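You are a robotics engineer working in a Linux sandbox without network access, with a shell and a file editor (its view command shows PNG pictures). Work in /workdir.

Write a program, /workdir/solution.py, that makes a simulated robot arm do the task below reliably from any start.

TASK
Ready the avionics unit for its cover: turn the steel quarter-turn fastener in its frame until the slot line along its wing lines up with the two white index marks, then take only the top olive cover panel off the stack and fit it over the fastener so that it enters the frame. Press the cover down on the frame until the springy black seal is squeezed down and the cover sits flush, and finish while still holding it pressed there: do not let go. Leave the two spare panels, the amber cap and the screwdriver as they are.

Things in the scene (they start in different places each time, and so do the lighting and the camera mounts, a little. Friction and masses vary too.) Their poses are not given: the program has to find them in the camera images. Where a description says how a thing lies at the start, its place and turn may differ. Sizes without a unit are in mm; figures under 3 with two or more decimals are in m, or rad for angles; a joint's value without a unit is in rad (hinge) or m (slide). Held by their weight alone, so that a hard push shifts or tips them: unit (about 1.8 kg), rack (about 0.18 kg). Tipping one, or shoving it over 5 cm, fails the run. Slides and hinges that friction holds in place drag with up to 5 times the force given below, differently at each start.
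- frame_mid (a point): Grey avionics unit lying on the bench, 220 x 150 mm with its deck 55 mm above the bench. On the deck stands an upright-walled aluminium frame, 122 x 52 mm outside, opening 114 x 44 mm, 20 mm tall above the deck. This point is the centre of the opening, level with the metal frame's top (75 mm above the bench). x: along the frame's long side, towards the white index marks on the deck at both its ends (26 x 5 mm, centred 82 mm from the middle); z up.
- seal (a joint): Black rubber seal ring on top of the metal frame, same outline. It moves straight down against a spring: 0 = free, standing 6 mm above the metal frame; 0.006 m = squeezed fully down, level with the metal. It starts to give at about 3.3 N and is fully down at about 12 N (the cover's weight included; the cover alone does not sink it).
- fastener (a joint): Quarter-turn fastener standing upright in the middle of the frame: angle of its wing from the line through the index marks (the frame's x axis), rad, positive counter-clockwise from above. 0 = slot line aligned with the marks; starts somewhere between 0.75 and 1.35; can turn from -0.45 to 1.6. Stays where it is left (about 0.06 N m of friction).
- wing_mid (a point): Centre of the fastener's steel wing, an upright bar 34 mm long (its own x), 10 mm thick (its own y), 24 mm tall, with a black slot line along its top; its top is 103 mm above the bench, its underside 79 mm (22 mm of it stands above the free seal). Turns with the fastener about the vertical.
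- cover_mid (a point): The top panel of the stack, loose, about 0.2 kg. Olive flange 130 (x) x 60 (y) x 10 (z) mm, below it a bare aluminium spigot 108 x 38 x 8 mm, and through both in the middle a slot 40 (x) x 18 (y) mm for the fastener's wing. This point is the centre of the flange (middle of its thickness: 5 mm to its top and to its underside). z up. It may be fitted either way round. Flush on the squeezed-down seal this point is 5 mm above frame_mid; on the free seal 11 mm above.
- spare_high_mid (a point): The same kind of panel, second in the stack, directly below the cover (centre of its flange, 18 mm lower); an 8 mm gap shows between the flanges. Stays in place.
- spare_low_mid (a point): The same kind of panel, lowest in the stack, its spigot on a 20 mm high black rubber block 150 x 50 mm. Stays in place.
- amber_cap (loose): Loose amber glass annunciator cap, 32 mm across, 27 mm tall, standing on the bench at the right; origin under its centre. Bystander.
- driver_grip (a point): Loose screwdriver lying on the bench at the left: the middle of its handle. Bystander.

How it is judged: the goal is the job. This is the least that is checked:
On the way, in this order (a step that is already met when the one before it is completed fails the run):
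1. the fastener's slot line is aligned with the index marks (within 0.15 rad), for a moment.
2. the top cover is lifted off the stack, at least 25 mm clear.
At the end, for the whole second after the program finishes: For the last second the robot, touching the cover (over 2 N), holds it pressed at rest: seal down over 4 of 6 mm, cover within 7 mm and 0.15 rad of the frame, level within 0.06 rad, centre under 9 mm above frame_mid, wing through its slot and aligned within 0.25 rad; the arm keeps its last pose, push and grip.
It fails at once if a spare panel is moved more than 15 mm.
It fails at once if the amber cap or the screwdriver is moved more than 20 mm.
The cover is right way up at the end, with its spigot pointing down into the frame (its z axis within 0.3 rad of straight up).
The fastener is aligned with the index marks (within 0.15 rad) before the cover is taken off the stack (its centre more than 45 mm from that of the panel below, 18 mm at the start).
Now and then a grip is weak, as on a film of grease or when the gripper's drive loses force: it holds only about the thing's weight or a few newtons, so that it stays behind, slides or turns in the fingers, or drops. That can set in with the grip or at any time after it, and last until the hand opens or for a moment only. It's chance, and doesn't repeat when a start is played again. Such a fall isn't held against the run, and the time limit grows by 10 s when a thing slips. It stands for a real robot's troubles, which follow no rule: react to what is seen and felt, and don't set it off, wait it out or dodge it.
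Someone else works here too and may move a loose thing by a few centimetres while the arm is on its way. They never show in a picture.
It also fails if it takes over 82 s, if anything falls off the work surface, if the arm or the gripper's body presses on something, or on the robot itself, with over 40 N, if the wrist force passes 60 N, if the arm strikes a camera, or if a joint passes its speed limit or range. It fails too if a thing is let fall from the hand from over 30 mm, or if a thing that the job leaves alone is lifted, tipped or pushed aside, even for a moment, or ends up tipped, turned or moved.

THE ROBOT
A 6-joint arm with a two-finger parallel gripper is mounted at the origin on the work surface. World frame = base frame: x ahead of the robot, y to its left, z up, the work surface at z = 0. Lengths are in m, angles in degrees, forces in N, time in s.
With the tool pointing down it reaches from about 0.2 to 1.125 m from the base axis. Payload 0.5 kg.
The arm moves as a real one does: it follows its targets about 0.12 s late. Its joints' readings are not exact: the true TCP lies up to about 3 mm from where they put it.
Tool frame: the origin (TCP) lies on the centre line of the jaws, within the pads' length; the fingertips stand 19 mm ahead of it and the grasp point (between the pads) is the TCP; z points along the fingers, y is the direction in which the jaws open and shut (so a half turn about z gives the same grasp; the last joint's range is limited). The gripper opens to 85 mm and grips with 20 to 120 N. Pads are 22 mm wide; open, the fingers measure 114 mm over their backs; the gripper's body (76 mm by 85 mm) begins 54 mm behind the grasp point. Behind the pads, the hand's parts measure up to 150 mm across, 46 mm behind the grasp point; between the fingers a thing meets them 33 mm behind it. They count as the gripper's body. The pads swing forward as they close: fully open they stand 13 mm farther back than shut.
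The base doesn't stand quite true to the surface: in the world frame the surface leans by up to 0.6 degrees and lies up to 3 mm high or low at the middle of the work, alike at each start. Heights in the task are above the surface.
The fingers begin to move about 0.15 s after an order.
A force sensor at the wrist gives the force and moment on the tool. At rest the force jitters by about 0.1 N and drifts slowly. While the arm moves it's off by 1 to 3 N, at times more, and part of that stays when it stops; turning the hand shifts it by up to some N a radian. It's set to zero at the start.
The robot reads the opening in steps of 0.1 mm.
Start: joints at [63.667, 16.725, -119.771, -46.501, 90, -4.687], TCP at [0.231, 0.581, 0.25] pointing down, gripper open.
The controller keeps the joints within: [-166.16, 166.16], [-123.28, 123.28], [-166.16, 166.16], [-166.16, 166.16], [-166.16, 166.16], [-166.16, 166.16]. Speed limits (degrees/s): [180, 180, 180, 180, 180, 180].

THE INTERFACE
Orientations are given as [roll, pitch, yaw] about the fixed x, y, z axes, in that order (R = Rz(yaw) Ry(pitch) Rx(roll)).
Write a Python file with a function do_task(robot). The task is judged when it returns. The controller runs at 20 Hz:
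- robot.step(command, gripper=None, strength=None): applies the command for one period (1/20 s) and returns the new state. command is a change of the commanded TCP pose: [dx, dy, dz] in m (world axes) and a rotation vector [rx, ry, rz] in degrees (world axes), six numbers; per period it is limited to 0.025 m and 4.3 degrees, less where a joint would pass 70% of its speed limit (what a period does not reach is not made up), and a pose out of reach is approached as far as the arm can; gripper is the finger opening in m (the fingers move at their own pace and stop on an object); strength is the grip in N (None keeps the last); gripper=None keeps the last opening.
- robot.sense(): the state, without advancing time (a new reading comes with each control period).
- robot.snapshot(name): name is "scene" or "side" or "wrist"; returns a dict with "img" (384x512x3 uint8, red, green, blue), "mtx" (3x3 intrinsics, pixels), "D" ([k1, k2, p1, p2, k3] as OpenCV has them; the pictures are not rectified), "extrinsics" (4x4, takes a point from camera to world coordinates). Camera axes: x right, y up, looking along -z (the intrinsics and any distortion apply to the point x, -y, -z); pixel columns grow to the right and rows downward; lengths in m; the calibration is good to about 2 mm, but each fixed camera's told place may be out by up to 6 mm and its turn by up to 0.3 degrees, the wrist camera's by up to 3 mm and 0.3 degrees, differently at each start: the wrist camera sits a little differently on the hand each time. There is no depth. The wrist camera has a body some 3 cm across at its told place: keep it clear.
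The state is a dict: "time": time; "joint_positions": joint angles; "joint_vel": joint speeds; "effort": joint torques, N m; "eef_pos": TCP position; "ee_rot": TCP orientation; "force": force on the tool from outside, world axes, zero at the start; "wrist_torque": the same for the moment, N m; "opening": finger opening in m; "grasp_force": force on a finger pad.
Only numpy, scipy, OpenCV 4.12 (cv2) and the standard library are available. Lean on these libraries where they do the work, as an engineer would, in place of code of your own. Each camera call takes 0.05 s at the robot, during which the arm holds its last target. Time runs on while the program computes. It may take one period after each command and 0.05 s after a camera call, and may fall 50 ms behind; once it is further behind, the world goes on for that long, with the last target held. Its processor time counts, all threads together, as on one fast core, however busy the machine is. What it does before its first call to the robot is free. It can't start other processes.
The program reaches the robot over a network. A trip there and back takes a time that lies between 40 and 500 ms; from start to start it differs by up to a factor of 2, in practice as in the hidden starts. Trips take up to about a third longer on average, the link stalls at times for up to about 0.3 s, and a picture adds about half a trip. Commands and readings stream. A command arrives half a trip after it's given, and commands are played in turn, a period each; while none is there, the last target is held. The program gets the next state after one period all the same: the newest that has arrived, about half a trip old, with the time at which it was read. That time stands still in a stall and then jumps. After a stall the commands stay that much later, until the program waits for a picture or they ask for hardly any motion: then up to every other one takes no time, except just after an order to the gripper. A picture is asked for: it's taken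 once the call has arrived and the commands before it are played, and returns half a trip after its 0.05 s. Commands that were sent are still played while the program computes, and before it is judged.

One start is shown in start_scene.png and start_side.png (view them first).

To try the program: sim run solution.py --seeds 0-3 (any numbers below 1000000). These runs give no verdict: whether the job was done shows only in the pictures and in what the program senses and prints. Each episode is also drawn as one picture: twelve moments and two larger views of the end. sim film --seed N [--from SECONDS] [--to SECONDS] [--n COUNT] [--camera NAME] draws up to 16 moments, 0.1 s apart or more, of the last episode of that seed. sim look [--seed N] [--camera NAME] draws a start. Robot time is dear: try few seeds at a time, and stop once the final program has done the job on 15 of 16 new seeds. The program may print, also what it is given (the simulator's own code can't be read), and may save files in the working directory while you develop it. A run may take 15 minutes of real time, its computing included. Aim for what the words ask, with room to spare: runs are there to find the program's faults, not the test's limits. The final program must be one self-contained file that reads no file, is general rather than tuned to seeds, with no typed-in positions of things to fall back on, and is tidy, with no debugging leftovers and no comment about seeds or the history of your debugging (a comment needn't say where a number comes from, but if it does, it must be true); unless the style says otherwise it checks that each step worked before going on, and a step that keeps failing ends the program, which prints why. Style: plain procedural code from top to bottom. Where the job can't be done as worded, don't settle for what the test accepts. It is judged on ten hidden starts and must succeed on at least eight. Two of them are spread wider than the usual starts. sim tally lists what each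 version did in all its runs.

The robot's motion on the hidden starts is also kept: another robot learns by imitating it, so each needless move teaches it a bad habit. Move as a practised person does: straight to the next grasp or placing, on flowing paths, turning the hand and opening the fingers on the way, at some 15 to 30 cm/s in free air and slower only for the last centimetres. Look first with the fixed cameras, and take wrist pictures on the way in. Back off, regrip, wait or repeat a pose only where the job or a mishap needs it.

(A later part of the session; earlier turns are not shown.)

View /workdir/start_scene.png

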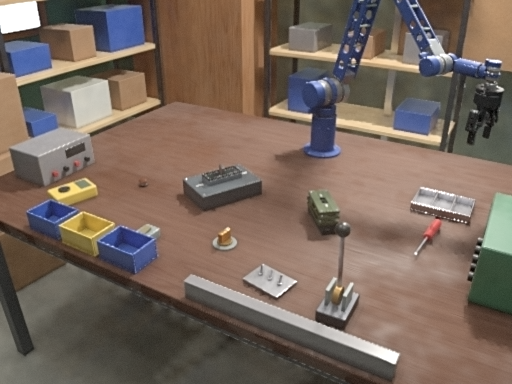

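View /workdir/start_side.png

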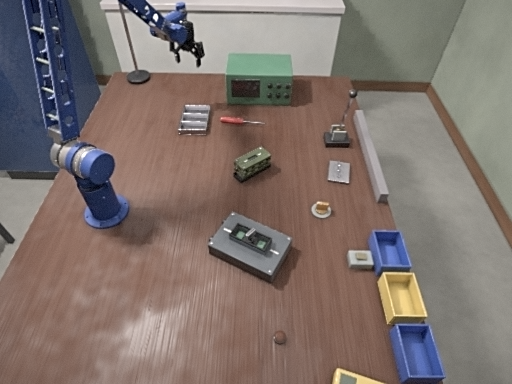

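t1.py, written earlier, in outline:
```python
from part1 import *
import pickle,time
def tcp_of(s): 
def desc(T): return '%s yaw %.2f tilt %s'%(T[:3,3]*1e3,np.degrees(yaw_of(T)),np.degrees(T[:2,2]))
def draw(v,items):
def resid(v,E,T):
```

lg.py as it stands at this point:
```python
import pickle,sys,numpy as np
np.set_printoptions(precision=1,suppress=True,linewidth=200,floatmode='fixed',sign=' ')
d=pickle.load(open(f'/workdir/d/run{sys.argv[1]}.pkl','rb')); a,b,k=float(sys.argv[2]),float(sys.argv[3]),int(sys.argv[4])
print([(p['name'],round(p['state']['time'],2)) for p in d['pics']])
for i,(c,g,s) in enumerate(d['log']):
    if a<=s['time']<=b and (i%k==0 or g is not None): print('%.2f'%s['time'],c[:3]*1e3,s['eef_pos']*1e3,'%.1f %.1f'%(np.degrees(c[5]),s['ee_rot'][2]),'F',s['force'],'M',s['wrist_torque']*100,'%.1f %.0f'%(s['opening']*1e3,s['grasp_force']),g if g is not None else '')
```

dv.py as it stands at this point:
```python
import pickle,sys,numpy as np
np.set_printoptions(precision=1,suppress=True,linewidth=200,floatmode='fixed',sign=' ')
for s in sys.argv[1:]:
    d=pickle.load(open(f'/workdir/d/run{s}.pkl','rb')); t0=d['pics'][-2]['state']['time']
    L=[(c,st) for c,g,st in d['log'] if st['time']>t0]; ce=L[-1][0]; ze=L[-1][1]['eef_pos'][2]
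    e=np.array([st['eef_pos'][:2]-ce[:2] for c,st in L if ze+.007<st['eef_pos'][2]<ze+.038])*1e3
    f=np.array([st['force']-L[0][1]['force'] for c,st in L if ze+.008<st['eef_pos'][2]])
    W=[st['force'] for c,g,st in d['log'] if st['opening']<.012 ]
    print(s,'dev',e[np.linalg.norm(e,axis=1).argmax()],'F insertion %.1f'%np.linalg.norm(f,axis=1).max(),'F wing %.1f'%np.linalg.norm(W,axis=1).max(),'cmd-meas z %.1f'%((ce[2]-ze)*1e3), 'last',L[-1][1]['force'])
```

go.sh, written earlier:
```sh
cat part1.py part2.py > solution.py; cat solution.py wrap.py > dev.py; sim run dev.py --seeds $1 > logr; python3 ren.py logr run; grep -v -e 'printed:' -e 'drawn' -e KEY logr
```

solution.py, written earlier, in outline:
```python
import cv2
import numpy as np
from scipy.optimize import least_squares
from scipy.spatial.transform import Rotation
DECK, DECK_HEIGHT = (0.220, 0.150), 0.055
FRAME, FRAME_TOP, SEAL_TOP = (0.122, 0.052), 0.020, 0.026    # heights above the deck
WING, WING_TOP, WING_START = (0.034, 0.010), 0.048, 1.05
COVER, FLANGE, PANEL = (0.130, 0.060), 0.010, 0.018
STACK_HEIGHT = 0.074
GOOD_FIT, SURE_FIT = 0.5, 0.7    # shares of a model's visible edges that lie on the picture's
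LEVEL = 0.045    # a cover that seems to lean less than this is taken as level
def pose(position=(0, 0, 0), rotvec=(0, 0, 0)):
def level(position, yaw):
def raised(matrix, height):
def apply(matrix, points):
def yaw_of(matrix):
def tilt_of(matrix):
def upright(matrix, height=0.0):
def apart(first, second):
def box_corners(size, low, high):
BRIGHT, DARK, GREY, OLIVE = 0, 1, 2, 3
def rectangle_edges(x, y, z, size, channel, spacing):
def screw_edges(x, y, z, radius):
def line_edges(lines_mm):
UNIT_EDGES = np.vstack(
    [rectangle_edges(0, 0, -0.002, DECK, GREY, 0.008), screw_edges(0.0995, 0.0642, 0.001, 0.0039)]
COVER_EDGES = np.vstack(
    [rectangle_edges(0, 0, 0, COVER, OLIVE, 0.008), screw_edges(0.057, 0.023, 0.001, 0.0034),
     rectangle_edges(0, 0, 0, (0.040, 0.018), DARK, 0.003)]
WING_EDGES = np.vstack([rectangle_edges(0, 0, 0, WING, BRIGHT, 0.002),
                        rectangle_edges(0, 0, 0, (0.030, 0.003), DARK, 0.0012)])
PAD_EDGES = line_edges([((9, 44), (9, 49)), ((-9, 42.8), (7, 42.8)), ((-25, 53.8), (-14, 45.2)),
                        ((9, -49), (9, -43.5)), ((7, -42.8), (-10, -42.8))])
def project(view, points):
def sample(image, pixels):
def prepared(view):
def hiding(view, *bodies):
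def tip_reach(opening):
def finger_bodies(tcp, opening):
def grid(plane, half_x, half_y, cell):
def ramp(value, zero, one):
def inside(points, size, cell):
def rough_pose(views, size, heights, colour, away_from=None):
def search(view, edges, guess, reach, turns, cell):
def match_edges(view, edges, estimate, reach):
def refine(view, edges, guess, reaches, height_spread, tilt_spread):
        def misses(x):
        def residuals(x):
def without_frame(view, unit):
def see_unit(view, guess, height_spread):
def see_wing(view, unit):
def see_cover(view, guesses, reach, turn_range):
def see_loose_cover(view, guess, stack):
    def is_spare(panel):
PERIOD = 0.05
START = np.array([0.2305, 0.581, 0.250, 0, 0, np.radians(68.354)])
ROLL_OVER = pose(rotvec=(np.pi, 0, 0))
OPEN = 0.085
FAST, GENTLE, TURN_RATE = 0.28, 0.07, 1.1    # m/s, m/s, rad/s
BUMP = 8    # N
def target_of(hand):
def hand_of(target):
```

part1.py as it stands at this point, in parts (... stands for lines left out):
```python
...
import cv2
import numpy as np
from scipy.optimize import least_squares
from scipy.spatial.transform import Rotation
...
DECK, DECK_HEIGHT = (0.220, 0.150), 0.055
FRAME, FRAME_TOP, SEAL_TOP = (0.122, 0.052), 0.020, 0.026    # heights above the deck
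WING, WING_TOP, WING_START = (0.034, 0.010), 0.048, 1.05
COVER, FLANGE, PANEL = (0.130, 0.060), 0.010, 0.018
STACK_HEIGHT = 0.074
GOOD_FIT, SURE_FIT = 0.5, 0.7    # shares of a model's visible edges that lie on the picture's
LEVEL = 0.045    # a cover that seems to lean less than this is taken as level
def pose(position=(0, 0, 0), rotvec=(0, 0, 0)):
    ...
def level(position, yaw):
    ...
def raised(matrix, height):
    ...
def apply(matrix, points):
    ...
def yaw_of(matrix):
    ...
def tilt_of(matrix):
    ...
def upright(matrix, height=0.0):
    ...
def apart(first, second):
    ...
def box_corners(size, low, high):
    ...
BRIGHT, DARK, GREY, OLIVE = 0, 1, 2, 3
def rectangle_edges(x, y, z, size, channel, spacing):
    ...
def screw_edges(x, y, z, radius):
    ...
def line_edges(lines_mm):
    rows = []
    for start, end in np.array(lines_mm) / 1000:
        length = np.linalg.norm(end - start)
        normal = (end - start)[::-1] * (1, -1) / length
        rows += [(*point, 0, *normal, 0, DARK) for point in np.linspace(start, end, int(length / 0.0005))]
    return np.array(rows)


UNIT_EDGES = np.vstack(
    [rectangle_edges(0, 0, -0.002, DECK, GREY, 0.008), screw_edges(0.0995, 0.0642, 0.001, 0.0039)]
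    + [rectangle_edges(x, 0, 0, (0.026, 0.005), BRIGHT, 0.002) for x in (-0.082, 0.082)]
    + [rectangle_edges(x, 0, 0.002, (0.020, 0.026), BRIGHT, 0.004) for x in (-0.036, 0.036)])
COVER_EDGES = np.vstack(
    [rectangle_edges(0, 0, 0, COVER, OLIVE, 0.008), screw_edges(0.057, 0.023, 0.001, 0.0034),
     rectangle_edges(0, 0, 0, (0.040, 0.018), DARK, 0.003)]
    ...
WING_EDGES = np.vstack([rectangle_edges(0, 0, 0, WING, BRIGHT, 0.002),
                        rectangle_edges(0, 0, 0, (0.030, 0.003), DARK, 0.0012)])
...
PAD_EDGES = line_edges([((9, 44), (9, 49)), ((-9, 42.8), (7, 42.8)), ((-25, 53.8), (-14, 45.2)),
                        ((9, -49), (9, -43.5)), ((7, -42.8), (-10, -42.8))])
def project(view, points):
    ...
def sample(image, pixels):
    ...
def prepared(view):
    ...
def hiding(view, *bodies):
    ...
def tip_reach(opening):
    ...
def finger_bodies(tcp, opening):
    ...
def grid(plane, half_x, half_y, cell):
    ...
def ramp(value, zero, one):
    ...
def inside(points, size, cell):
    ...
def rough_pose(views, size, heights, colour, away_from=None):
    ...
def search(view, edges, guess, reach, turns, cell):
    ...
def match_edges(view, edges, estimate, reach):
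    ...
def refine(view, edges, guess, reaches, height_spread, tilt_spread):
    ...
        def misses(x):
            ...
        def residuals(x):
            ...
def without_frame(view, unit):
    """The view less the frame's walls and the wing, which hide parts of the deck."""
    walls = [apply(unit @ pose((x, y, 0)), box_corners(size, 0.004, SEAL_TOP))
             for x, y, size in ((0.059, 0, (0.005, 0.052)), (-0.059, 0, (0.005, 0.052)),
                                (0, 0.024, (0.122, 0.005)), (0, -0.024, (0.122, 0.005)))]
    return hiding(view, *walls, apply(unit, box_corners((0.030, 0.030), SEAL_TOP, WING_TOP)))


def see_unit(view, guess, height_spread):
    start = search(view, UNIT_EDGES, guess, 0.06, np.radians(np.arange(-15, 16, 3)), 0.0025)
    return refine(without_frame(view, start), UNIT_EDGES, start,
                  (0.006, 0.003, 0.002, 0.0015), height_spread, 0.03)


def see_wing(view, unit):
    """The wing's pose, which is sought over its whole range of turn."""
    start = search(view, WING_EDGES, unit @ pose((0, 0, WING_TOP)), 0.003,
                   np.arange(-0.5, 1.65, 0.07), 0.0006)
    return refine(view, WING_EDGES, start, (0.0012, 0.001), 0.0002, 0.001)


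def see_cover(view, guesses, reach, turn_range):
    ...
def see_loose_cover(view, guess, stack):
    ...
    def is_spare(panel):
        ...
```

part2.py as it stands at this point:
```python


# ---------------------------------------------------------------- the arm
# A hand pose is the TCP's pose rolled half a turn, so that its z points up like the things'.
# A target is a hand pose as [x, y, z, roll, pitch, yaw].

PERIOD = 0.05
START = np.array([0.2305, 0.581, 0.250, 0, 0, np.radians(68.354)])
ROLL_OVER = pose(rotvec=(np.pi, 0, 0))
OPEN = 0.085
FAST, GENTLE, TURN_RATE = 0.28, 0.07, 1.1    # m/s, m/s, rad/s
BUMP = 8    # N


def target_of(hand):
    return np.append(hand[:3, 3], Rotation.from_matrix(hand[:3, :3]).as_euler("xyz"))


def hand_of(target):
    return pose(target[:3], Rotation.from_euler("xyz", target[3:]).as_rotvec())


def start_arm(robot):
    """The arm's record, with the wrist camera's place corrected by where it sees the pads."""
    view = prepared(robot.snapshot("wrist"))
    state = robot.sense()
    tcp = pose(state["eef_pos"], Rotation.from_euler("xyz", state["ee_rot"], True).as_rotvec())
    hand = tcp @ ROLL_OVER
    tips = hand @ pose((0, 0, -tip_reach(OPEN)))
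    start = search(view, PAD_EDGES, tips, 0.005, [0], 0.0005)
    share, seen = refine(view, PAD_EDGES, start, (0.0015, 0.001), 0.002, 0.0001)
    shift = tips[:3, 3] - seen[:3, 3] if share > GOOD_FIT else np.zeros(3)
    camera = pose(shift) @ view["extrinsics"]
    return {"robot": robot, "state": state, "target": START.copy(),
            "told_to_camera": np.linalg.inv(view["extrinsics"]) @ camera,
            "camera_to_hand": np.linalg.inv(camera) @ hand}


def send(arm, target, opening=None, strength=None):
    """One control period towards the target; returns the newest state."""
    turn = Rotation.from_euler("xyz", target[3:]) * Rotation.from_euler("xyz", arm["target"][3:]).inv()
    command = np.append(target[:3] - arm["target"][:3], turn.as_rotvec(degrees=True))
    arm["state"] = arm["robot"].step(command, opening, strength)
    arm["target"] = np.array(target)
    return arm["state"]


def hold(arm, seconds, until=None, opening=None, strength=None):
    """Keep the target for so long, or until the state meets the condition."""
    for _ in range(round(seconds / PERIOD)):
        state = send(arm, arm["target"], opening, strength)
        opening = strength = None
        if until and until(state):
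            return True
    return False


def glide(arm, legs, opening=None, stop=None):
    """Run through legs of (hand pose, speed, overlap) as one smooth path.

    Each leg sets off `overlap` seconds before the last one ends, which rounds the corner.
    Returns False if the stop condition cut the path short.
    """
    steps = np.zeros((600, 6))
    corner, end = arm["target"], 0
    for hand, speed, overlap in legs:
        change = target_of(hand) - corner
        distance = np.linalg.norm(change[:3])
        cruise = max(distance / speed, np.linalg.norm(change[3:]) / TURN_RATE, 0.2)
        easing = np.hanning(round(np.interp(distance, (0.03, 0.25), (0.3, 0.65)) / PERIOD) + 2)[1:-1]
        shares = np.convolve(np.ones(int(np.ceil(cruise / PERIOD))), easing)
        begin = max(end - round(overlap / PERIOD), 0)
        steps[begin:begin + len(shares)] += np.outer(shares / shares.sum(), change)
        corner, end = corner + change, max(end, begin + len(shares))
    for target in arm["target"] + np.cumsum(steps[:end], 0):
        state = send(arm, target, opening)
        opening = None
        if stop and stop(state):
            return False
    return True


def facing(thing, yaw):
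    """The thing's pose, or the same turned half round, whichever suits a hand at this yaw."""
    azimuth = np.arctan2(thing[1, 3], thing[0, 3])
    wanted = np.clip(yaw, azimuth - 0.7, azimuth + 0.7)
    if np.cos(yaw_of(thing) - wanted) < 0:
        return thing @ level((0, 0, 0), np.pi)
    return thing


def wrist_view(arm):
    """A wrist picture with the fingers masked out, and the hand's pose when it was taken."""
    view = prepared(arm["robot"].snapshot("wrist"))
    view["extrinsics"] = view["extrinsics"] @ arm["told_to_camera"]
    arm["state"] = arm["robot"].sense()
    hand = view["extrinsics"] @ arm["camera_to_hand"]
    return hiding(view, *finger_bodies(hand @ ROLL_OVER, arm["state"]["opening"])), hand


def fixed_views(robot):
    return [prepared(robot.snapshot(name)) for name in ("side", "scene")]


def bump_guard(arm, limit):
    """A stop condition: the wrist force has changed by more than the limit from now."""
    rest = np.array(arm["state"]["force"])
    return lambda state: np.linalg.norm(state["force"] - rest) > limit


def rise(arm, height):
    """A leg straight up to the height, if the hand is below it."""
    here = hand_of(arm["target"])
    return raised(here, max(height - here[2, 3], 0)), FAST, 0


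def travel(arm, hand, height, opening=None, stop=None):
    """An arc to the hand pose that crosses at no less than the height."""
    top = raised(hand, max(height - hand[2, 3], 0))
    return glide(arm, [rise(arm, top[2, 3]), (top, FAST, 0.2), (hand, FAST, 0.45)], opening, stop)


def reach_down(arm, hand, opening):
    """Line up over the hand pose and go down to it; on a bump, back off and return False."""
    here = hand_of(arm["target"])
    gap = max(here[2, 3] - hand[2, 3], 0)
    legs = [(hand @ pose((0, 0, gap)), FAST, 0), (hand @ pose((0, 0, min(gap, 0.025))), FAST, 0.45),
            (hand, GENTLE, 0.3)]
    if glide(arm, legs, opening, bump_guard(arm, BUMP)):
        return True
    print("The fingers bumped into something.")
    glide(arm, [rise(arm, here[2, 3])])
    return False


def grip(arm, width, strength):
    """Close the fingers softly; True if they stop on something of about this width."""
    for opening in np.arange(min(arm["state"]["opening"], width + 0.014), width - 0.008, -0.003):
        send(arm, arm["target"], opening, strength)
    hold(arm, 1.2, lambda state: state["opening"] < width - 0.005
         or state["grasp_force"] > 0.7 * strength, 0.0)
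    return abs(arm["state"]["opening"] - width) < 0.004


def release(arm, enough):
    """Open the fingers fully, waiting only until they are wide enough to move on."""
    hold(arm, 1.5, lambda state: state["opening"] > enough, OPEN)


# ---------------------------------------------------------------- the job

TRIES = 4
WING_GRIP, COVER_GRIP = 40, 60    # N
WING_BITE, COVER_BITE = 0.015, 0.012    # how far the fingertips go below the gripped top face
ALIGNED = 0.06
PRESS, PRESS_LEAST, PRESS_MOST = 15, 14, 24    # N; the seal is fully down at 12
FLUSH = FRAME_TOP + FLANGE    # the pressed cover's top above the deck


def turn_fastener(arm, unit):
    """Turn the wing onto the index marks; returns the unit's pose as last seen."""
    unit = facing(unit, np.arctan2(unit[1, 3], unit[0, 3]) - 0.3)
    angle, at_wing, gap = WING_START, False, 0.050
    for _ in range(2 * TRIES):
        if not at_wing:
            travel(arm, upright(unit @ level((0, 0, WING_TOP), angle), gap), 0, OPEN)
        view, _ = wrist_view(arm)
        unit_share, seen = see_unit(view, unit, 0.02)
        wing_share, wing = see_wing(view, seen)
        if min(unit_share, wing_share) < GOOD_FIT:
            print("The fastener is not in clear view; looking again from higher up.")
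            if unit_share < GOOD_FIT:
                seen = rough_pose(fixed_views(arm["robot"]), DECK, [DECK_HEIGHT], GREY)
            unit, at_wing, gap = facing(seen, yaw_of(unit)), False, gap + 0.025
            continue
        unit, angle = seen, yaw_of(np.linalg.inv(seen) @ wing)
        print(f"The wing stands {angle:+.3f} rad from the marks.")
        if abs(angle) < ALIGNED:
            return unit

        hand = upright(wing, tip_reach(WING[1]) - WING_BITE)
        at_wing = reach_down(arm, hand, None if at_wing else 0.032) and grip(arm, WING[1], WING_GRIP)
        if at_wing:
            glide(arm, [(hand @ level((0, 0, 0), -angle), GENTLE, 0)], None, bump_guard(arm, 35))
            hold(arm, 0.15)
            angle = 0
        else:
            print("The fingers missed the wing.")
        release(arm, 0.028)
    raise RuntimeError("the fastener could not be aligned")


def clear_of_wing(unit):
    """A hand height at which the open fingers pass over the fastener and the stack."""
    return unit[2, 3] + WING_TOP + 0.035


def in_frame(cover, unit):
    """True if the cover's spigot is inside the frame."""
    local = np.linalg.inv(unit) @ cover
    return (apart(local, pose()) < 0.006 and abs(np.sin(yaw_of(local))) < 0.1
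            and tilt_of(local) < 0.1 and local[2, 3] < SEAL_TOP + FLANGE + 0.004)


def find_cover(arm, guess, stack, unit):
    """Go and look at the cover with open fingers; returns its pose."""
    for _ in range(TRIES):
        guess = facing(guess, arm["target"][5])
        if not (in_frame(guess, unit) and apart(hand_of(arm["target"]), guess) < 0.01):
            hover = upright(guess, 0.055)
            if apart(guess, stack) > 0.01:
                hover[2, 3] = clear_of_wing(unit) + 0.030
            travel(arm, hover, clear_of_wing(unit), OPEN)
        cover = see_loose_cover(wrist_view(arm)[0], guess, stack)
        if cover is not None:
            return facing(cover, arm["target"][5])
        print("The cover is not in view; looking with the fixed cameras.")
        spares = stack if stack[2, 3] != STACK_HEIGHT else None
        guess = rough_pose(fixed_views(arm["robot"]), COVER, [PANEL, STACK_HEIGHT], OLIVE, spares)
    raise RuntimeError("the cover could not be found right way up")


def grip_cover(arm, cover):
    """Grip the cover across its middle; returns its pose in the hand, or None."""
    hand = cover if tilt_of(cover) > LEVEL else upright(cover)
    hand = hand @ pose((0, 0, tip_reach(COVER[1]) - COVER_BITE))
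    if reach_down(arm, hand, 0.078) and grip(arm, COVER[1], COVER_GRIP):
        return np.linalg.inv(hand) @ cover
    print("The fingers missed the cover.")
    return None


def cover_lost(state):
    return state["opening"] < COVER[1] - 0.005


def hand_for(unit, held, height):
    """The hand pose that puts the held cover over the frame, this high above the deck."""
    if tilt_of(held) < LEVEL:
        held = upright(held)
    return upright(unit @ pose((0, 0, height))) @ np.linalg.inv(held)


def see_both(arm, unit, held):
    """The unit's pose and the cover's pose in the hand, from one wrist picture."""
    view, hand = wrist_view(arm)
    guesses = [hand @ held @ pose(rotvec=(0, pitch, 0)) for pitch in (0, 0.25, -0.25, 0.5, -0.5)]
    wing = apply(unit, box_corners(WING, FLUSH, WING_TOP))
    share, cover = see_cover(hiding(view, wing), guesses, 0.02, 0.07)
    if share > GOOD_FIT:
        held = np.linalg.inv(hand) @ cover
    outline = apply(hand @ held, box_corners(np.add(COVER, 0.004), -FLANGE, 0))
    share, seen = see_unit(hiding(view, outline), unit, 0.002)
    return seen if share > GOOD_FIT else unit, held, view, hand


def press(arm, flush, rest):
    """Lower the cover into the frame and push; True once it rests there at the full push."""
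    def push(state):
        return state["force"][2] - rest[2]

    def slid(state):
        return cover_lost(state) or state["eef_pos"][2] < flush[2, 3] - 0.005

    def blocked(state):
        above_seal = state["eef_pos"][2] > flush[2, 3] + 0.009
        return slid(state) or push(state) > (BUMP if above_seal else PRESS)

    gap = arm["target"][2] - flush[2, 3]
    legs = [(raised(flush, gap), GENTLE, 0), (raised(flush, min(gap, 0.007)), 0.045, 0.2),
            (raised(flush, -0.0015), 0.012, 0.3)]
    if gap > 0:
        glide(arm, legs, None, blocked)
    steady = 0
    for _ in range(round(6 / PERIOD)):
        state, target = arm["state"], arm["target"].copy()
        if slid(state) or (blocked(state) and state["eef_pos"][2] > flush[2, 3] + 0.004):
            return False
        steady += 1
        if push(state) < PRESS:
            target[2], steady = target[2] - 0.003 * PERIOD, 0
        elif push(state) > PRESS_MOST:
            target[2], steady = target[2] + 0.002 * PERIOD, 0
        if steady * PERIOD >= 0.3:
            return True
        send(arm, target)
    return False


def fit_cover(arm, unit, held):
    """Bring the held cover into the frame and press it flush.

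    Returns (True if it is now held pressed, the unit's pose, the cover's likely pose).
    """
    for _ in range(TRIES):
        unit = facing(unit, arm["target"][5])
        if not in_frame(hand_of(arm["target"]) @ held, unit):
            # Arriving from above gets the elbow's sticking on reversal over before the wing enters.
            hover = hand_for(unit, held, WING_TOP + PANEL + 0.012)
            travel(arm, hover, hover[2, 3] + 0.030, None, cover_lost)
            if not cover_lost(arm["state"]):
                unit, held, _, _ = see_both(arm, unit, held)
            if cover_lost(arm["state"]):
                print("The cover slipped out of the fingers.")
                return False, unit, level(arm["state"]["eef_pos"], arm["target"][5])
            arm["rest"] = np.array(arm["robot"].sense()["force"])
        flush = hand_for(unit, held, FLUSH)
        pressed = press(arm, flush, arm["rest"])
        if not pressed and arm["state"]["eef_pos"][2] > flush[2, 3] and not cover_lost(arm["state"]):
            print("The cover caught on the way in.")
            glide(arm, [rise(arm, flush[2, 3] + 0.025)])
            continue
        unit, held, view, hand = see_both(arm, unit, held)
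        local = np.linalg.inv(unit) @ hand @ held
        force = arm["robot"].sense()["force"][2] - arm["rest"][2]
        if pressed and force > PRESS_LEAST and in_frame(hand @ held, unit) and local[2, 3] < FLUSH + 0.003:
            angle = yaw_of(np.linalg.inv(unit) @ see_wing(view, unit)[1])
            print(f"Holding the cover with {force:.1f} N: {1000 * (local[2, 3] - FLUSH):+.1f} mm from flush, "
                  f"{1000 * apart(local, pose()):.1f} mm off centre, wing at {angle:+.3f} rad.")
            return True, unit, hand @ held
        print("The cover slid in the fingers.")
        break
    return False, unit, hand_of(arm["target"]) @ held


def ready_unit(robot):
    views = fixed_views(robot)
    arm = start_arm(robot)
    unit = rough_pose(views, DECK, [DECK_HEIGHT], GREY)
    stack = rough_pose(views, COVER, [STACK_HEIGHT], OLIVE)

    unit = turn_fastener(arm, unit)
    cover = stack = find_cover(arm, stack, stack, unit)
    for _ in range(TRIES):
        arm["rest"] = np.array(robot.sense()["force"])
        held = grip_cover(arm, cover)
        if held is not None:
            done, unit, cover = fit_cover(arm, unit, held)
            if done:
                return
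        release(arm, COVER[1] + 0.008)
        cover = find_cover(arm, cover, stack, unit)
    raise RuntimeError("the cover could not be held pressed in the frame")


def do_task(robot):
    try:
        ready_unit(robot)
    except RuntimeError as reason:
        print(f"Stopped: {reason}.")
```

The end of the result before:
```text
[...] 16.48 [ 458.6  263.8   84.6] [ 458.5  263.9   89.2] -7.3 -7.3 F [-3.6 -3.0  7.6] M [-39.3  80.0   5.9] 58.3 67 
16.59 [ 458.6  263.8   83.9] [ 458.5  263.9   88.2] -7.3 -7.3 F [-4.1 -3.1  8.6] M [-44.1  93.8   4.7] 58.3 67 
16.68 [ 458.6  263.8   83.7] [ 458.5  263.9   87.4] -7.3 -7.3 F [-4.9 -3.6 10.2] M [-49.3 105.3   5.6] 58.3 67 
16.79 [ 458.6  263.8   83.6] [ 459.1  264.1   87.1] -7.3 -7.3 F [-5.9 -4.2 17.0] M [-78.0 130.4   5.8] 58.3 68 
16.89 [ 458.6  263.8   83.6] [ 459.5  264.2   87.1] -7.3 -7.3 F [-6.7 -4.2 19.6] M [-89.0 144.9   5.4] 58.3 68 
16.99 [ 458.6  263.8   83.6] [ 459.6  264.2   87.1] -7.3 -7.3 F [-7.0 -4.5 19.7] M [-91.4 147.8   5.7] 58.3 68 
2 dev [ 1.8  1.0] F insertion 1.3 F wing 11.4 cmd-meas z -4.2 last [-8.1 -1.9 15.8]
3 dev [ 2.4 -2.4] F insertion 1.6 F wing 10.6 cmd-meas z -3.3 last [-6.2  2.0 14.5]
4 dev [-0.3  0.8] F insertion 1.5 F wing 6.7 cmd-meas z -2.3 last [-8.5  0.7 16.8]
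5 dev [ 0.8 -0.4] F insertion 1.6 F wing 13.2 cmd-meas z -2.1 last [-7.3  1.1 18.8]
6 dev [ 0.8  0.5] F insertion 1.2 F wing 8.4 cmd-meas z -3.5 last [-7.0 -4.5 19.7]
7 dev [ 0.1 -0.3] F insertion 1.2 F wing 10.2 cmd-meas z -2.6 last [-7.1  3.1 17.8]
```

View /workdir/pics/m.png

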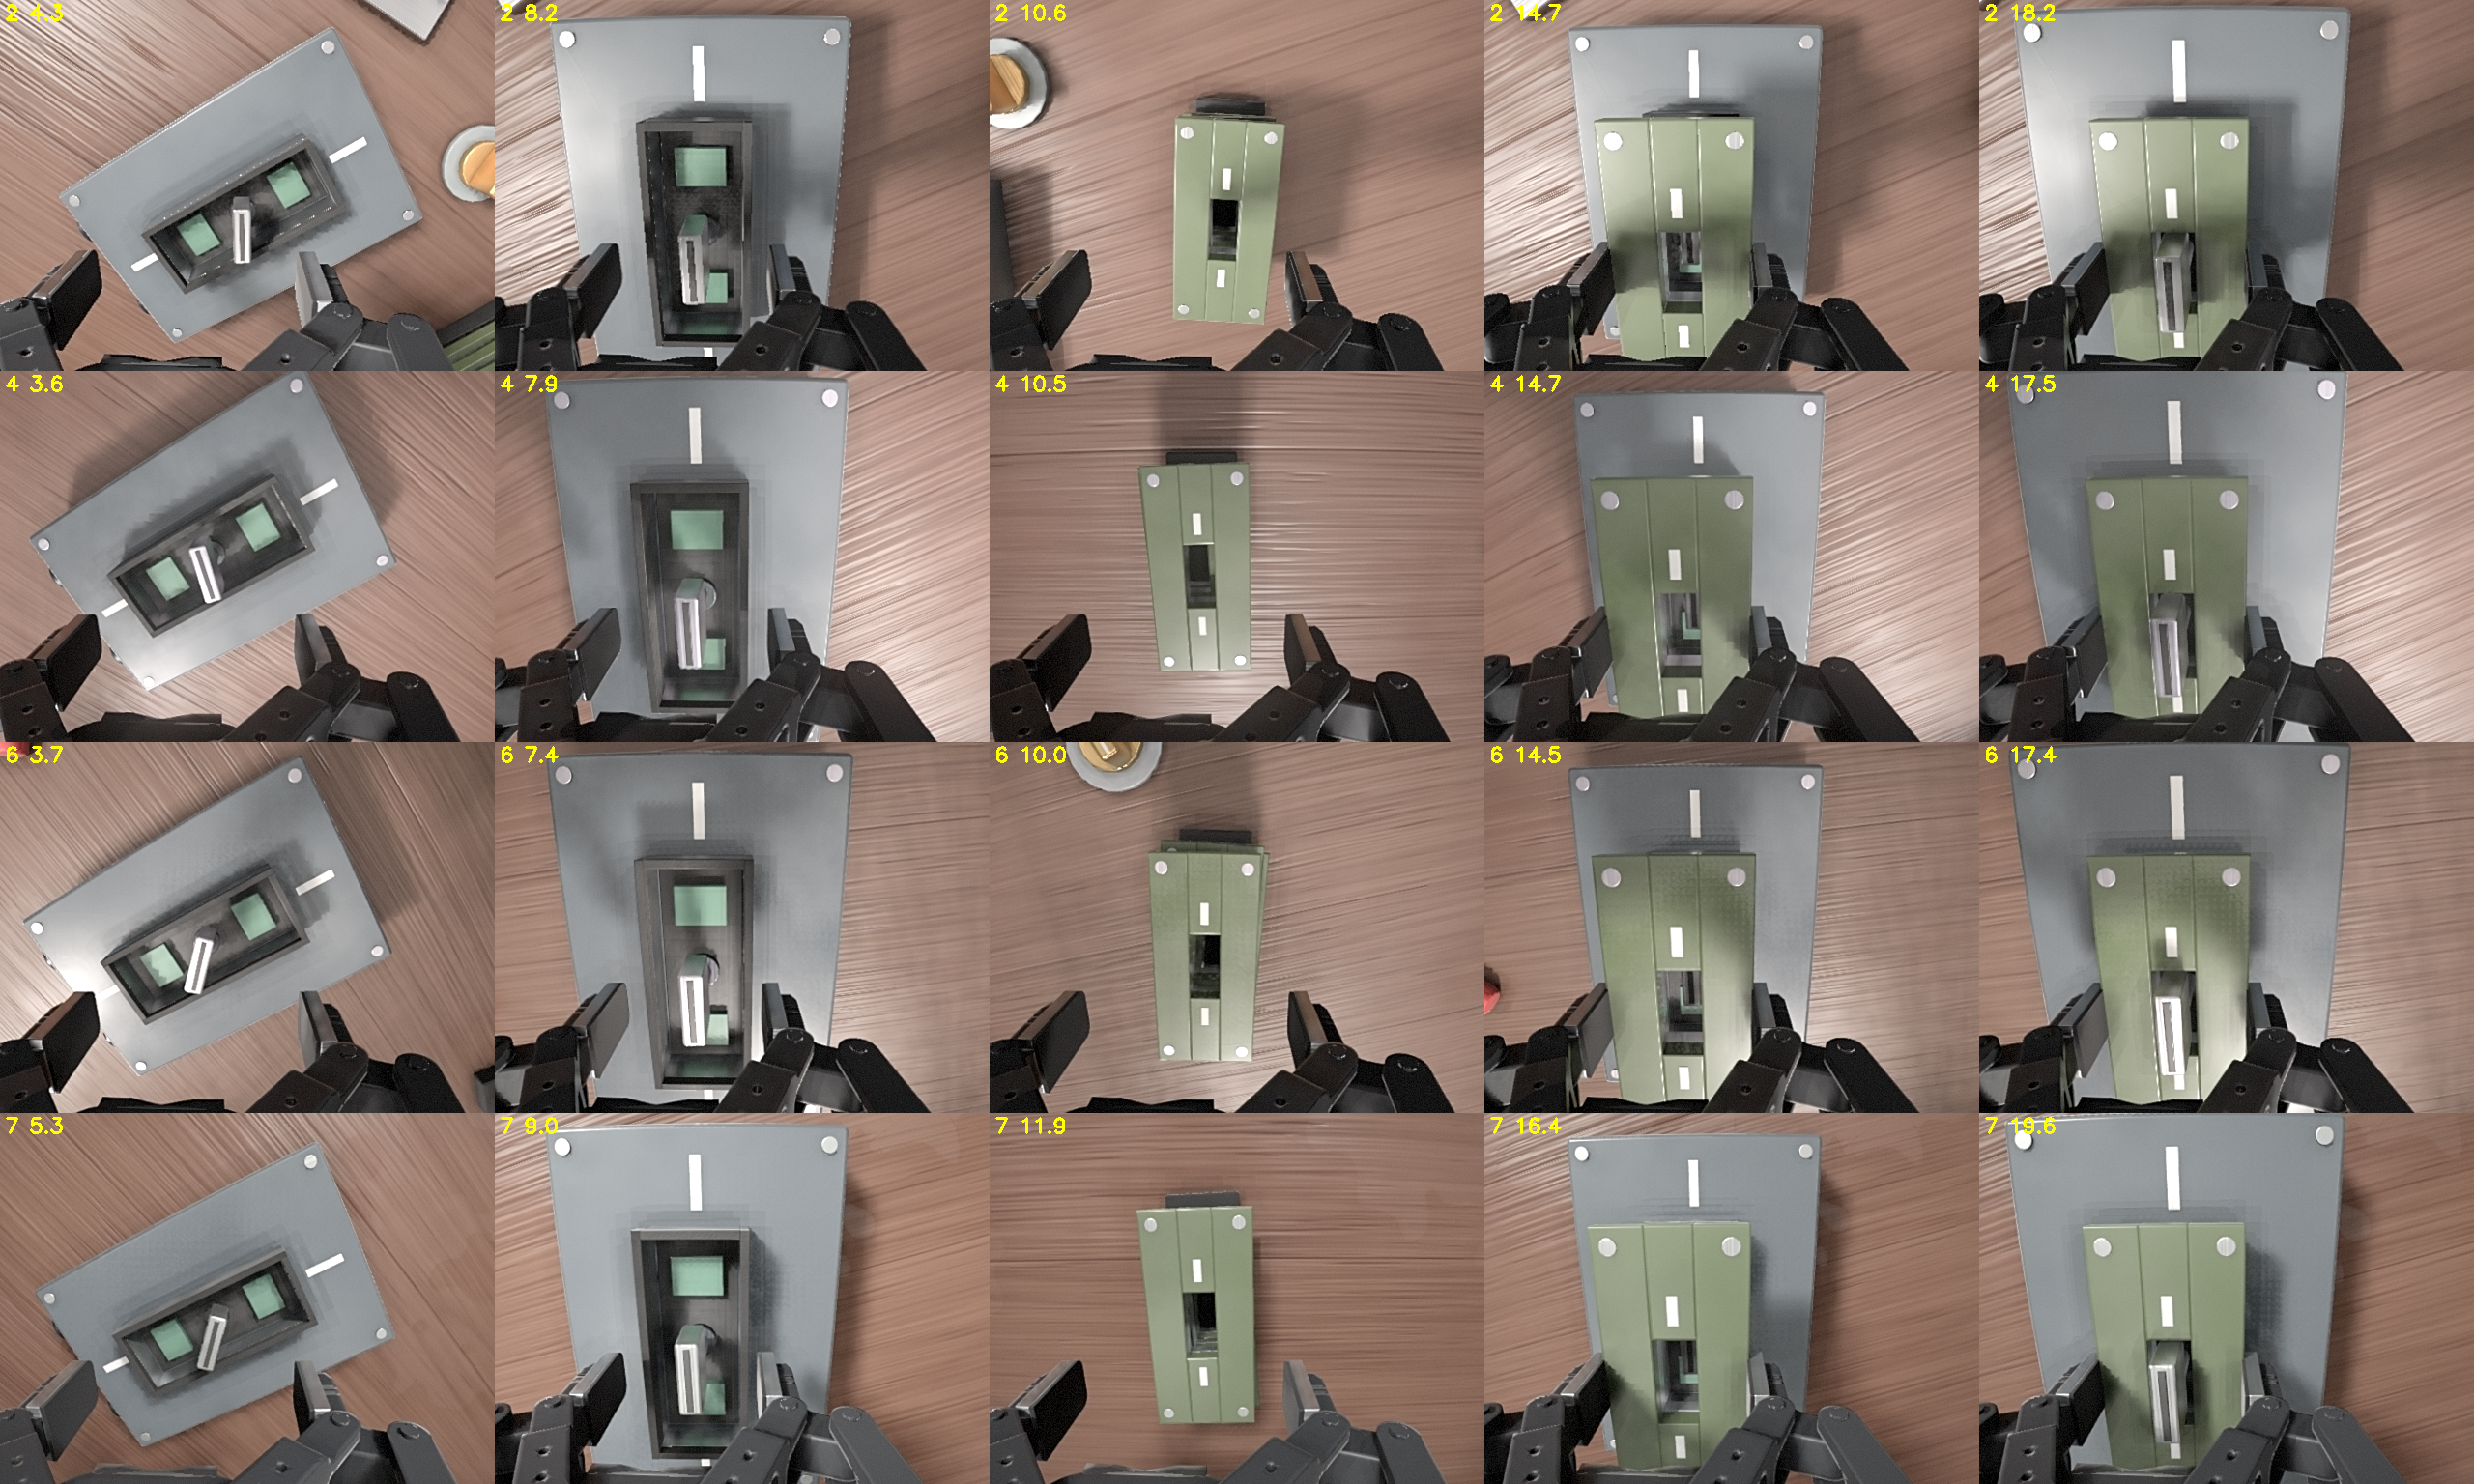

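```bash
cd /workdir; cat > rp.py <<'E'
import sys,pickle,types,numpy as np
import solution as S
from t1 import desc
np.set_printoptions(precision=2,suppress=True,linewidth=200)
def wrap(n):
    f=getattr(S,n)
    def g(*a,**k):
        r=f(*a,**k); print('   ',n,'%.2f'%r[0],desc(r[1])); return r
    setattr(S,n,g)
for n in ('see_unit','see_wing','see_cover'): wrap(n)
for s in sys.argv[1:]:
    d=pickle.load(open(f'/workdir/d/run{s}.pkl','rb')); P=list(d['pics']); cur=[None]
    def snap(n): cur[0]=P.pop(0); return cur[0]
    rob=types.SimpleNamespace(snapshot=snap,sense=lambda:cur[0]['state'])
    v=S.fixed_views(rob); arm=S.start_arm(rob); u=S.rough_pose(v,S.DECK,[.055],S.GREY); c=S.rough_pose(v,S.COVER,[.074],S.OLIVE); print('seed',s)
    u=S.facing(u,0);c=S.facing(c,0)
    for i in range(2):
        v,h=S.wrist_view(arm); print('  hand',h[:3,3]*1e3,cur[0]['state']['eef_pos']*1e3); u=S.see_unit(v,u,.02)[1]; S.see_wing(v,u)
    v,h=S.wrist_view(arm); print('  hand',h[:3,3]*1e3,cur[0]['state']['eef_pos']*1e3); c=S.see_loose_cover(v,c,c); held=S.pose((0,0,-.002))
    for i in range(2):
        u,held,v,h=S.see_both(arm,u,held); print('  hand',h[:3,3]*1e3,cur[0]['state']['eef_pos']*1e3,'held',desc(held))
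E
python3 rp.py 3 6 7; python3 lg.py 3 15.5 30 2 | cut -c1-100
```

```text
seed 3
  hand [ 568.62 -243.67  155.29] [ 569.24 -244.53  154.15]
    see_unit 0.93 [ 546.86 -232.29   50.08] yaw 4.76 tilt [ 0.08 -0.54]
    see_wing 0.94 [ 547.67 -232.49   98.06] yaw 81.22 tilt [ 0.08 -0.54]
  hand [ 547.46 -232.97  102.23] [ 547.45 -232.95  102.21]
    see_unit 0.80 [ 547.16 -232.07   48.26] yaw 4.46 tilt [-0.59 -0.41]
    see_wing 0.94 [ 547.87 -232.79   96.25] yaw 4.99 tilt [-0.59 -0.41]
  hand [393.89 213.5  132.68] [394.33 214.73 131.69]
    see_cover 0.90 [385.41 220.14  72.52] yaw -21.74 tilt [-0.25  0.12]
    see_cover 0.89 [ 544.32 -228.98  129.1 ] yaw 4.54 tilt [0.41 0.32]
    see_unit 0.85 [ 547.29 -231.87   47.91] yaw 4.37 tilt [-0.35 -0.01]
  hand [ 544.62 -229.    132.24] [ 544.91 -230.6   127.67] held [-0.28  0.04 -3.14] yaw 0.04 tilt [0.27 0.38]
    see_cover 0.89 [ 548.36 -232.86   79.33] yaw 4.39 tilt [0.27 0.21]
    see_unit 0.87 [ 547.82 -232.14   48.02] yaw 4.48 tilt [-0.97 -0.71]
  hand [ 548.6  -232.83   82.04] [ 548.6  -232.8    82.06] held [-0.25 -0.01 -2.71] yaw 0.10 tilt [ 0.63 -0.02]
seed 6
  hand [463.98 260.34 156.2 ] [464.23 259.58 154.39]
    see_unit 0.90 [458.48 263.26  54.56] yaw -6.95 tilt [ 0.05 -0.45]
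    see_wing 0.97 [459.31 263.45 102.54] yaw 39.53 tilt [ 0.05 -0.45]
  hand [459.39 263.52 106.82] [459.35 263.58 106.83]
    see_unit 0.73 [458.75 263.81  52.2 ] yaw -7.24 tilt [-0.76 -0.17]
    see_wing 0.89 [458.31 263.59 100.2 ] yaw -6.79 tilt [-0.76 -0.17]
  hand [644.23 -64.02 131.43] [644.35 -64.71 129.22]
    see_cover 0.91 [639.65 -65.85  70.16] yaw -13.46 tilt [ 0. -0.]
    see_cover 0.95 [458.81 263.04 138.01] yaw -7.12 tilt [0.16 0.06]
    see_unit 0.88 [459.02 263.71  51.53] yaw -7.27 tilt [-1.33 -0.16]
  hand [459.01 263.13 141.51] [458.01 263.7  135.24] held [-0.21 -0.14 -3.49] yaw 0.07 tilt [0.57 0.36]
    see_cover 0.98 [459.58 264.05  84.2 ] yaw -7.29 tilt [0.21 0.16]
    see_unit 0.81 [460.22 263.92  51.89] yaw -7.19 tilt [-1.75 -0.15]
  hand [459.64 264.27  87.08] [459.65 264.27  87.11] held [-0.05 -0.24 -2.88] yaw 0.01 tilt [0.61 0.4 ]
seed 7
  hand [ 453.97 -238.39  155.  ] [ 454.47 -239.51  153.67]
    see_unit 0.92 [ 450.7  -244.86   50.56] yaw -15.43 tilt [ 0.12 -0.45]
    see_wing 0.99 [ 451.73 -244.8    98.55] yaw 32.51 tilt [ 0.12 -0.45]
  hand [ 451.69 -244.75  102.82] [ 451.69 -244.73  102.81]
    see_unit 0.84 [ 450.57 -244.06   49.5 ] yaw -15.64 tilt [0.21 0.21]
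    see_wing 0.86 [ 451.66 -245.02   97.47] yaw -14.94 tilt [0.21 0.21]
  hand [549.67 128.95 129.87] [549.89 129.33 129.43]
    see_cover 0.89 [553.56 126.61  71.44] yaw 1.28 tilt [-0.06 -0.1 ]
    see_cover 0.86 [ 450.67 -243.34  133.52] yaw -15.63 tilt [0.32 0.23]
    see_unit 0.91 [ 450.58 -244.27   49.13] yaw -15.61 tilt [0.19 0.3 ]
  hand [ 450.83 -243.46  136.8 ] [ 451.12 -244.53  131.32] held [-0.2   0.08 -3.28] yaw 0.09 tilt [0.5  0.24]
    see_cover 0.86 [ 450.83 -244.38   79.27] yaw -15.63 tilt [0.43 0.28]
    see_unit 0.92 [ 451.35 -244.46   49.1 ] yaw -15.63 tilt [-0.31 -0.08]
  hand [ 451.   -244.49   82.33] [ 450.98 -244.47   82.32] held [-0.21  0.06 -3.06] yaw 0.06 tilt [0.65 0.29]
[('side', 0.16), ('scene', 0.36), ('wrist', 0.56), ('wrist', 5.0), ('wrist', 8.93), ('wrist', 11.88)
15.58 [ 523.3 -167.9  158.1] [ 499.9 -103.0  159.8] 0.7 -2.5 F [-0.6  0.5 -3.9] M [-0.3  1.8  0.5] 5
15.69 [ 532.0 -192.1  158.1] [ 510.0 -130.9  159.8] 2.1 -0.9 F [ 1.7 -1.2 -3.3] M [-0.7  0.6  0.4] 5
15.79 [ 539.0 -211.9  156.0] [ 519.3 -156.5  159.8] 3.3 0.6 F [ 1.6 -0.4 -4.3] M [-1.6  0.3 -0.4] 58
15.88 [ 543.6 -224.9  146.4] [ 526.8 -177.3  159.8] 4.0 1.8 F [ 0.7 -1.5 -3.1] M [-3.6 -0.5 -0.3] 58
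15.99 [ 545.8 -230.9  134.0] [ 536.3 -202.6  158.7] 4.4 3.2 F [ 1.7 -2.5 -3.6] M [-7.1 -1.5 -0.6] 58
16.09 [ 546.3 -232.5  128.5] [ 541.4 -217.6  151.6] 4.5 4.0 F [-1.7 -1.3 -3.6] M [-5.6  0.4  0.0] 58
16.50 [ 546.4 -232.6  128.1] [ 546.0 -231.7  128.0] 4.5 4.5 F [-0.2 -0.8 -2.8] M [-0.4  0.1 -0.4] 58
16.62 [ 546.6 -232.5  128.1] [ 546.3 -232.2  128.2] 4.4 4.5 F [-0.2 -0.4 -2.9] M [ 0.2  1.3 -1.2] 58
16.72 [ 547.0 -232.2  128.1] [ 546.3 -232.4  128.3] 4.4 4.5 F [-0.1 -0.8 -2.9] M [-0.3  1.1 -0.3] 58
16.81 [ 547.3 -231.9  127.5] [ 546.5 -232.5  128.4] 4.3 4.5 F [-0.4 -0.7 -3.3] M [-1.0  1.3 -0.8] 58
16.91 [ 547.4 -231.9  124.6] [ 546.8 -232.6  128.6] 4.3 4.5 F [-0.4 -0.2 -2.9] M [-0.2  1.6  0.9] 58
17.01 [ 547.4 -231.9  120.3] [ 547.1 -232.8  128.6] 4.3 4.3 F [ 0.0 -0.4 -2.4] M [ 0.4  0.3 -0.8] 58
17.12 [ 547.4 -231.9  115.8] [ 547.7 -233.1  126.3] 4.3 4.3 F [ 0.4 -0.4 -2.2] M [ 0.3  0.3 -0.3] 58
17.22 [ 547.4 -231.9  111.4] [ 548.4 -233.5  122.6] 4.3 4.3 F [ 0.5 -0.6 -2.4] M [-0.4  0.1 -0.6] 58
17.32 [ 547.4 -231.9  106.9] [ 549.1 -233.9  118.4] 4.3 4.2 F [ 0.1 -1.2 -3.4] M [-0.3  1.6 -0.4] 58
17.42 [ 547.4 -231.9  102.5] [ 549.8 -234.3  114.4] 4.3 4.2 F [ 0.2 -1.5 -2.8] M [-2.4 -2.8 -0.6] 58
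17.51 [ 547.4 -231.9   98.0] [ 549.1 -233.9  109.9] 4.3 4.2 F [ 0.3 -0.8 -3.7] M [-1.1  0.1 -0.5] 58
17.62 [ 547.4 -231.9   93.5] [ 548.1 -233.4  104.5] 4.3 4.2 F [-0.1 -0.2 -2.4] M [ 0.1  1.5  0.5] 58
17.72 [ 547.4 -231.9   89.3] [ 547.6 -233.1   99.7] 4.3 4.2 F [ 1.0 -0.5 -1.9] M [-0.4  1.2 -0.3] 58
17.82 [ 547.4 -231.9   86.7] [ 547.4 -233.0   95.2] 4.3 4.2 F [ 0.2 -0.2 -2.6] M [-0.0  0.5 -0.1] 58
17.92 [ 547.4 -231.9   85.4] [ 547.3 -232.9   90.8] 4.3 4.2 F [-0.0 -0.5 -3.0] M [-0.0  0.6 -1.1] 58
18.02 [ 547.4 -231.9   84.3] [ 547.1 -232.8   87.6] 4.3 4.2 F [-1.7 -0.4  1.4] M [ 22.9  30.0   1.1]
18.12 [ 547.4 -231.9   83.2] [ 547.3 -232.8   86.6] 4.3 4.2 F [-2.7 -1.0  2.7] M [ 11.7  49.8   2.1]
18.22 [ 547.4 -231.9   82.0] [ 547.6 -232.8   85.8] 4.3 4.3 F [-2.5 -1.6  4.0] M [  7.9  60.0   2.0]
18.32 [ 547.4 -231.9   80.9] [ 547.8 -232.7   84.9] 4.3 4.3 F [-3.1 -1.0  5.7] M [  8.9  73.0   3.0]
18.42 [ 547.4 -231.9   79.9] [ 548.0 -232.7   83.9] 4.3 4.3 F [-4.6 -1.0  6.6] M [ 19.4  86.1   2.7]
18.52 [ 547.4 -231.9   79.5] [ 548.1 -232.7   83.0] 4.3 4.3 F [-3.9 -1.3  8.1] M [ 21.6  88.4   3.2]
18.62 [ 547.4 -231.9   79.3] [ 548.1 -232.7   82.2] 4.3 4.3 F [-4.6 -0.4  8.9] M [ 29.8  98.5   3.9]
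18.72 [ 547.4 -231.9   79.0] [ 548.2 -232.7   82.0] 4.3 4.3 F [-6.4  0.8 12.2] M [  60.6  125.5    6
18.82 [ 547.4 -231.9   78.9] [ 548.3 -232.7   82.0] 4.3 4.3 F [-5.7  1.0 11.9] M [  62.5  118.7    6
18.92 [ 547.4 -231.9   78.7] [ 548.4 -232.7   82.0] 4.3 4.3 F [-6.0  1.6 13.8] M [  78.8  123.6    6
19.01 [ 547.4 -231.9   78.7] [ 548.5 -232.8   82.1] 4.3 4.3 F [-6.2  1.9 14.2] M [  85.4  125.4    6
19.12 [ 547.4 -231.9   78.7] [ 548.6 -232.8   82.1] 4.3 4.3 F [-6.2  2.0 14.5] M [  89.0  126.2    6
```

```bash
cd /workdir; python3 - <<'E'
s=open('part1.py').read()
a=s.index("def see_unit"); b=s.index("def see_wing")
s=s[:a]+'''def see_unit(view, guess, keep_height):
    """The unit's pose. A close view shows only one end, so it keeps the guess's height and lean."""
    start = search(view, UNIT_EDGES, guess, 0.06, np.radians(np.arange(-15, 16, 3)), 0.0025)
    spreads = (0.0002, 0.001) if keep_height else (0.02, 0.03)
    return refine(without_frame(view, start), UNIT_EDGES, start, (0.006, 0.003, 0.002, 0.0015), *spreads)


'''+s[b:]
s=s.replace("rectangle_edges(x, 0, 0.002, (0.020","rectangle_edges(x, 0, 0.003, (0.020")
open('part1.py','w').write(s)
s=open('part2.py').read()
s=s.replace("see_unit(view, unit, 0.02)","see_unit(view, unit, at_wing)").replace("unit, 0.002)","unit, True)")
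s=s.replace("""            travel(arm, hover, hover[2, 3] + 0.030, None, cover_lost)
""","""            top = raised(hover, 0.035)
            glide(arm, [rise(arm, top[2, 3]), (top, FAST, 0.25), (hover, 0.1, 0.25)], None, cover_lost)
""")
s=s.replace("raised(flush, -0.0015)","raised(flush, -0.0025)")
s=s.replace("""def travel(arm, hand, height, opening=None, stop=None):
    \"\"\"An arc to the hand pose that""","""def travel(arm, hand, height):
    \"\"\"An arc with open fingers to the hand pose, which""").replace("    return glide(arm, [rise(arm, top[2, 3]), (top, FAST, 0.2), (hand, FAST, 0.45)], opening, stop)","    glide(arm, [rise(arm, top[2, 3]), (top, FAST, 0.2), (hand, FAST, 0.45)], OPEN)")
s=s.replace("gap), 0, OPEN)","gap), 0)").replace("clear_of_wing(unit), OPEN)","clear_of_wing(unit))")
open('part2.py','w').write(s)
E
sh go.sh 8-17; python3 dv.py 8 9 10 11 12 13 14 15 16 17
```

```text
seed 8: ran (19.55 s, 0.66 s of it while the program computed)
  peaks (forces smoothed over 0.04 s; joint_speed as a share of its limit): {'wrist_N': 17.45, 'joint_speed': 0.32}; upsets: ['unit was moved 16 mm at 3.4 s']
    The wing stands +0.842 rad from the marks.
    The wing stands +0.000 rad from the marks.
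    Holding the cover with 17.8 N: -1.0 mm from flush, 0.3 mm off centre, wing at +0.005 rad.
seed 9: ran (24.48 s, 0.78 s of it while the program computed)
  peaks (forces smoothed over 0.04 s; joint_speed as a share of its limit): {'wrist_N': 16.97, 'joint_speed': 0.32}; upsets: ['unit was moved 22 mm at 4.3 s']
    The wing stands +1.219 rad from the marks.
    The wing stands +0.069 rad from the marks.
    The wing stands +0.009 rad from the marks.
    Holding the cover with 17.5 N: -0.7 mm from flush, 1.1 mm off centre, wing at +0.015 rad.
seed 10: ran (19.42 s, 0.68 s of it while the program computed)
  peaks (forces smoothed over 0.04 s; joint_speed as a share of its limit): {'wrist_N': 17.74, 'joint_speed': 0.45}
    The wing stands +1.253 rad from the marks.
    The wing stands +0.010 rad from the marks.
    Holding the cover with 15.5 N: -1.1 mm from flush, 1.1 mm off centre, wing at +0.009 rad.
seed 11: ran (20.23 s, 0.67 s of it while the program computed)
  peaks (forces smoothed over 0.04 s; joint_speed as a share of its limit): {'wrist_N': 17.55, 'joint_speed': 0.33}
    The wing stands +0.866 rad from the marks.
    The wing stands +0.013 rad from the marks.
    Holding the cover with 17.8 N: -0.4 mm from flush, 0.1 mm off centre, wing at +0.009 rad.
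seed 12: ran (20.85 s, 0.66 s of it while the program computed)
  peaks (forces smoothed over 0.04 s; joint_speed as a share of its limit): {'wrist_N': 17.28, 'joint_speed': 0.33}
    The wing stands +1.319 rad from the marks.
    The wing stands +0.015 rad from the marks.
    Holding the cover with 17.3 N: -0.6 mm from flush, 0.3 mm off centre, wing at +0.004 rad.
seed 13: ran (21.06 s, 0.63 s of it while the program computed)
  peaks (forces smoothed over 0.04 s; joint_speed as a share of its limit): {'wrist_N': 17.97, 'joint_speed': 0.32}; upsets: ['unit was moved 32 mm at 3.9 s']
    The wing stands +1.213 rad from the marks.
    The wing stands +0.025 rad from the marks.
    Holding the cover with 17.8 N: -1.1 mm from flush, 0.4 mm off centre, wing at +0.027 rad.
seed 14: ran (19.82 s, 0.64 s of it while the program computed)
  peaks (forces smoothed over 0.04 s; joint_speed as a share of its limit): {'wrist_N': 18.18, 'joint_speed': 0.32}
    The wing stands +1.285 rad from the marks.
    The wing stands +0.011 rad from the marks.
    Holding the cover with 17.8 N: -0.6 mm from flush, 0.5 mm off centre, wing at +0.004 rad.
seed 15: ran (21.12 s, 0.68 s of it while the program computed)
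  peaks (forces smoothed over 0.04 s; joint_speed as a share of its limit): {'wrist_N': 18.94, 'joint_speed': 0.32}
    The wing stands +1.293 rad from the marks.
    The wing stands +0.008 rad from the marks.
    Holding the cover with 18.2 N: +0.3 mm from flush, 0.5 mm off centre, wing at +0.009 rad.
seed 16: ran (31.46 s, 0.94 s of it while the program computed)
  peaks (forces smoothed over 0.04 s; joint_speed as a share of its limit): {'wrist_N': 17.12, 'joint_speed': 0.33}; upsets: ['unit was moved 20 mm at 4.5 s']
    The wing stands +0.931 rad from the marks.
    The wing stands +0.009 rad from the marks.
    The cover slipped out of the fingers.
    The cover slipped out of the fingers.
    Holding the cover with 17.9 N: +0.7 mm from flush, 0.0 mm off centre, wing at +0.004 rad.
seed 17: ran (20.31 s, 0.63 s of it while the program computed)
  peaks (forces smoothed over 0.04 s; joint_speed as a share of its limit): {'wrist_N': 18.49, 'joint_speed': 0.32}
    The wing stands +1.025 rad from the marks.
    The wing stands +0.005 rad from the marks.
    Holding the cover with 18.7 N: -0.9 mm from flush, 0.8 mm off centre, wing at +0.004 rad.
10 run
8 dev [ 0.5 -0.2] F insertion 1.9 F wing 10.4 cmd-meas z -2.9 last [-8.3  0.6 15.6]
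9 dev [-0.2 -0.6] F insertion 1.3 F wing 8.3 cmd-meas z -3.5 last [-7.2  1.6 15.1]
10 dev [ 0.3  0.1] F insertion 1.4 F wing 9.6 cmd-meas z -3.5 last [-8.2 -0.7 15.3]
11 dev [-0.2  0.2] F insertion 1.3 F wing 9.9 cmd-meas z -3.4 last [-7.0 -1.2 16.1]
12 dev [ 0.0 -0.3] F insertion 1.7 F wing 11.7 cmd-meas z -2.0 last [-7.9  4.1 15.6]
13 dev [ 0.3 -0.3] F insertion 1.9 F wing 13.5 cmd-meas z -2.4 last [-5.6  5.1 15.4]
14 dev [-0.2 -1.0] F insertion 2.2 F wing 11.7 cmd-meas z -3.0 last [-9.3  1.3 15.8]
15 dev [ 0.2  0.1] F insertion 1.5 F wing 11.6 cmd-meas z -2.8 last [-7.9 -4.6 15.6]
16 dev [ 0.3 -0.3] F insertion 1.3 F wing 12.2 cmd-meas z -3.7 last [-8.4  4.5 15.1]
17 dev [-0.1  0.0] F insertion 1.2 F wing 11.3 cmd-meas z -3.0 last [-6.5  0.4 16.4]
```

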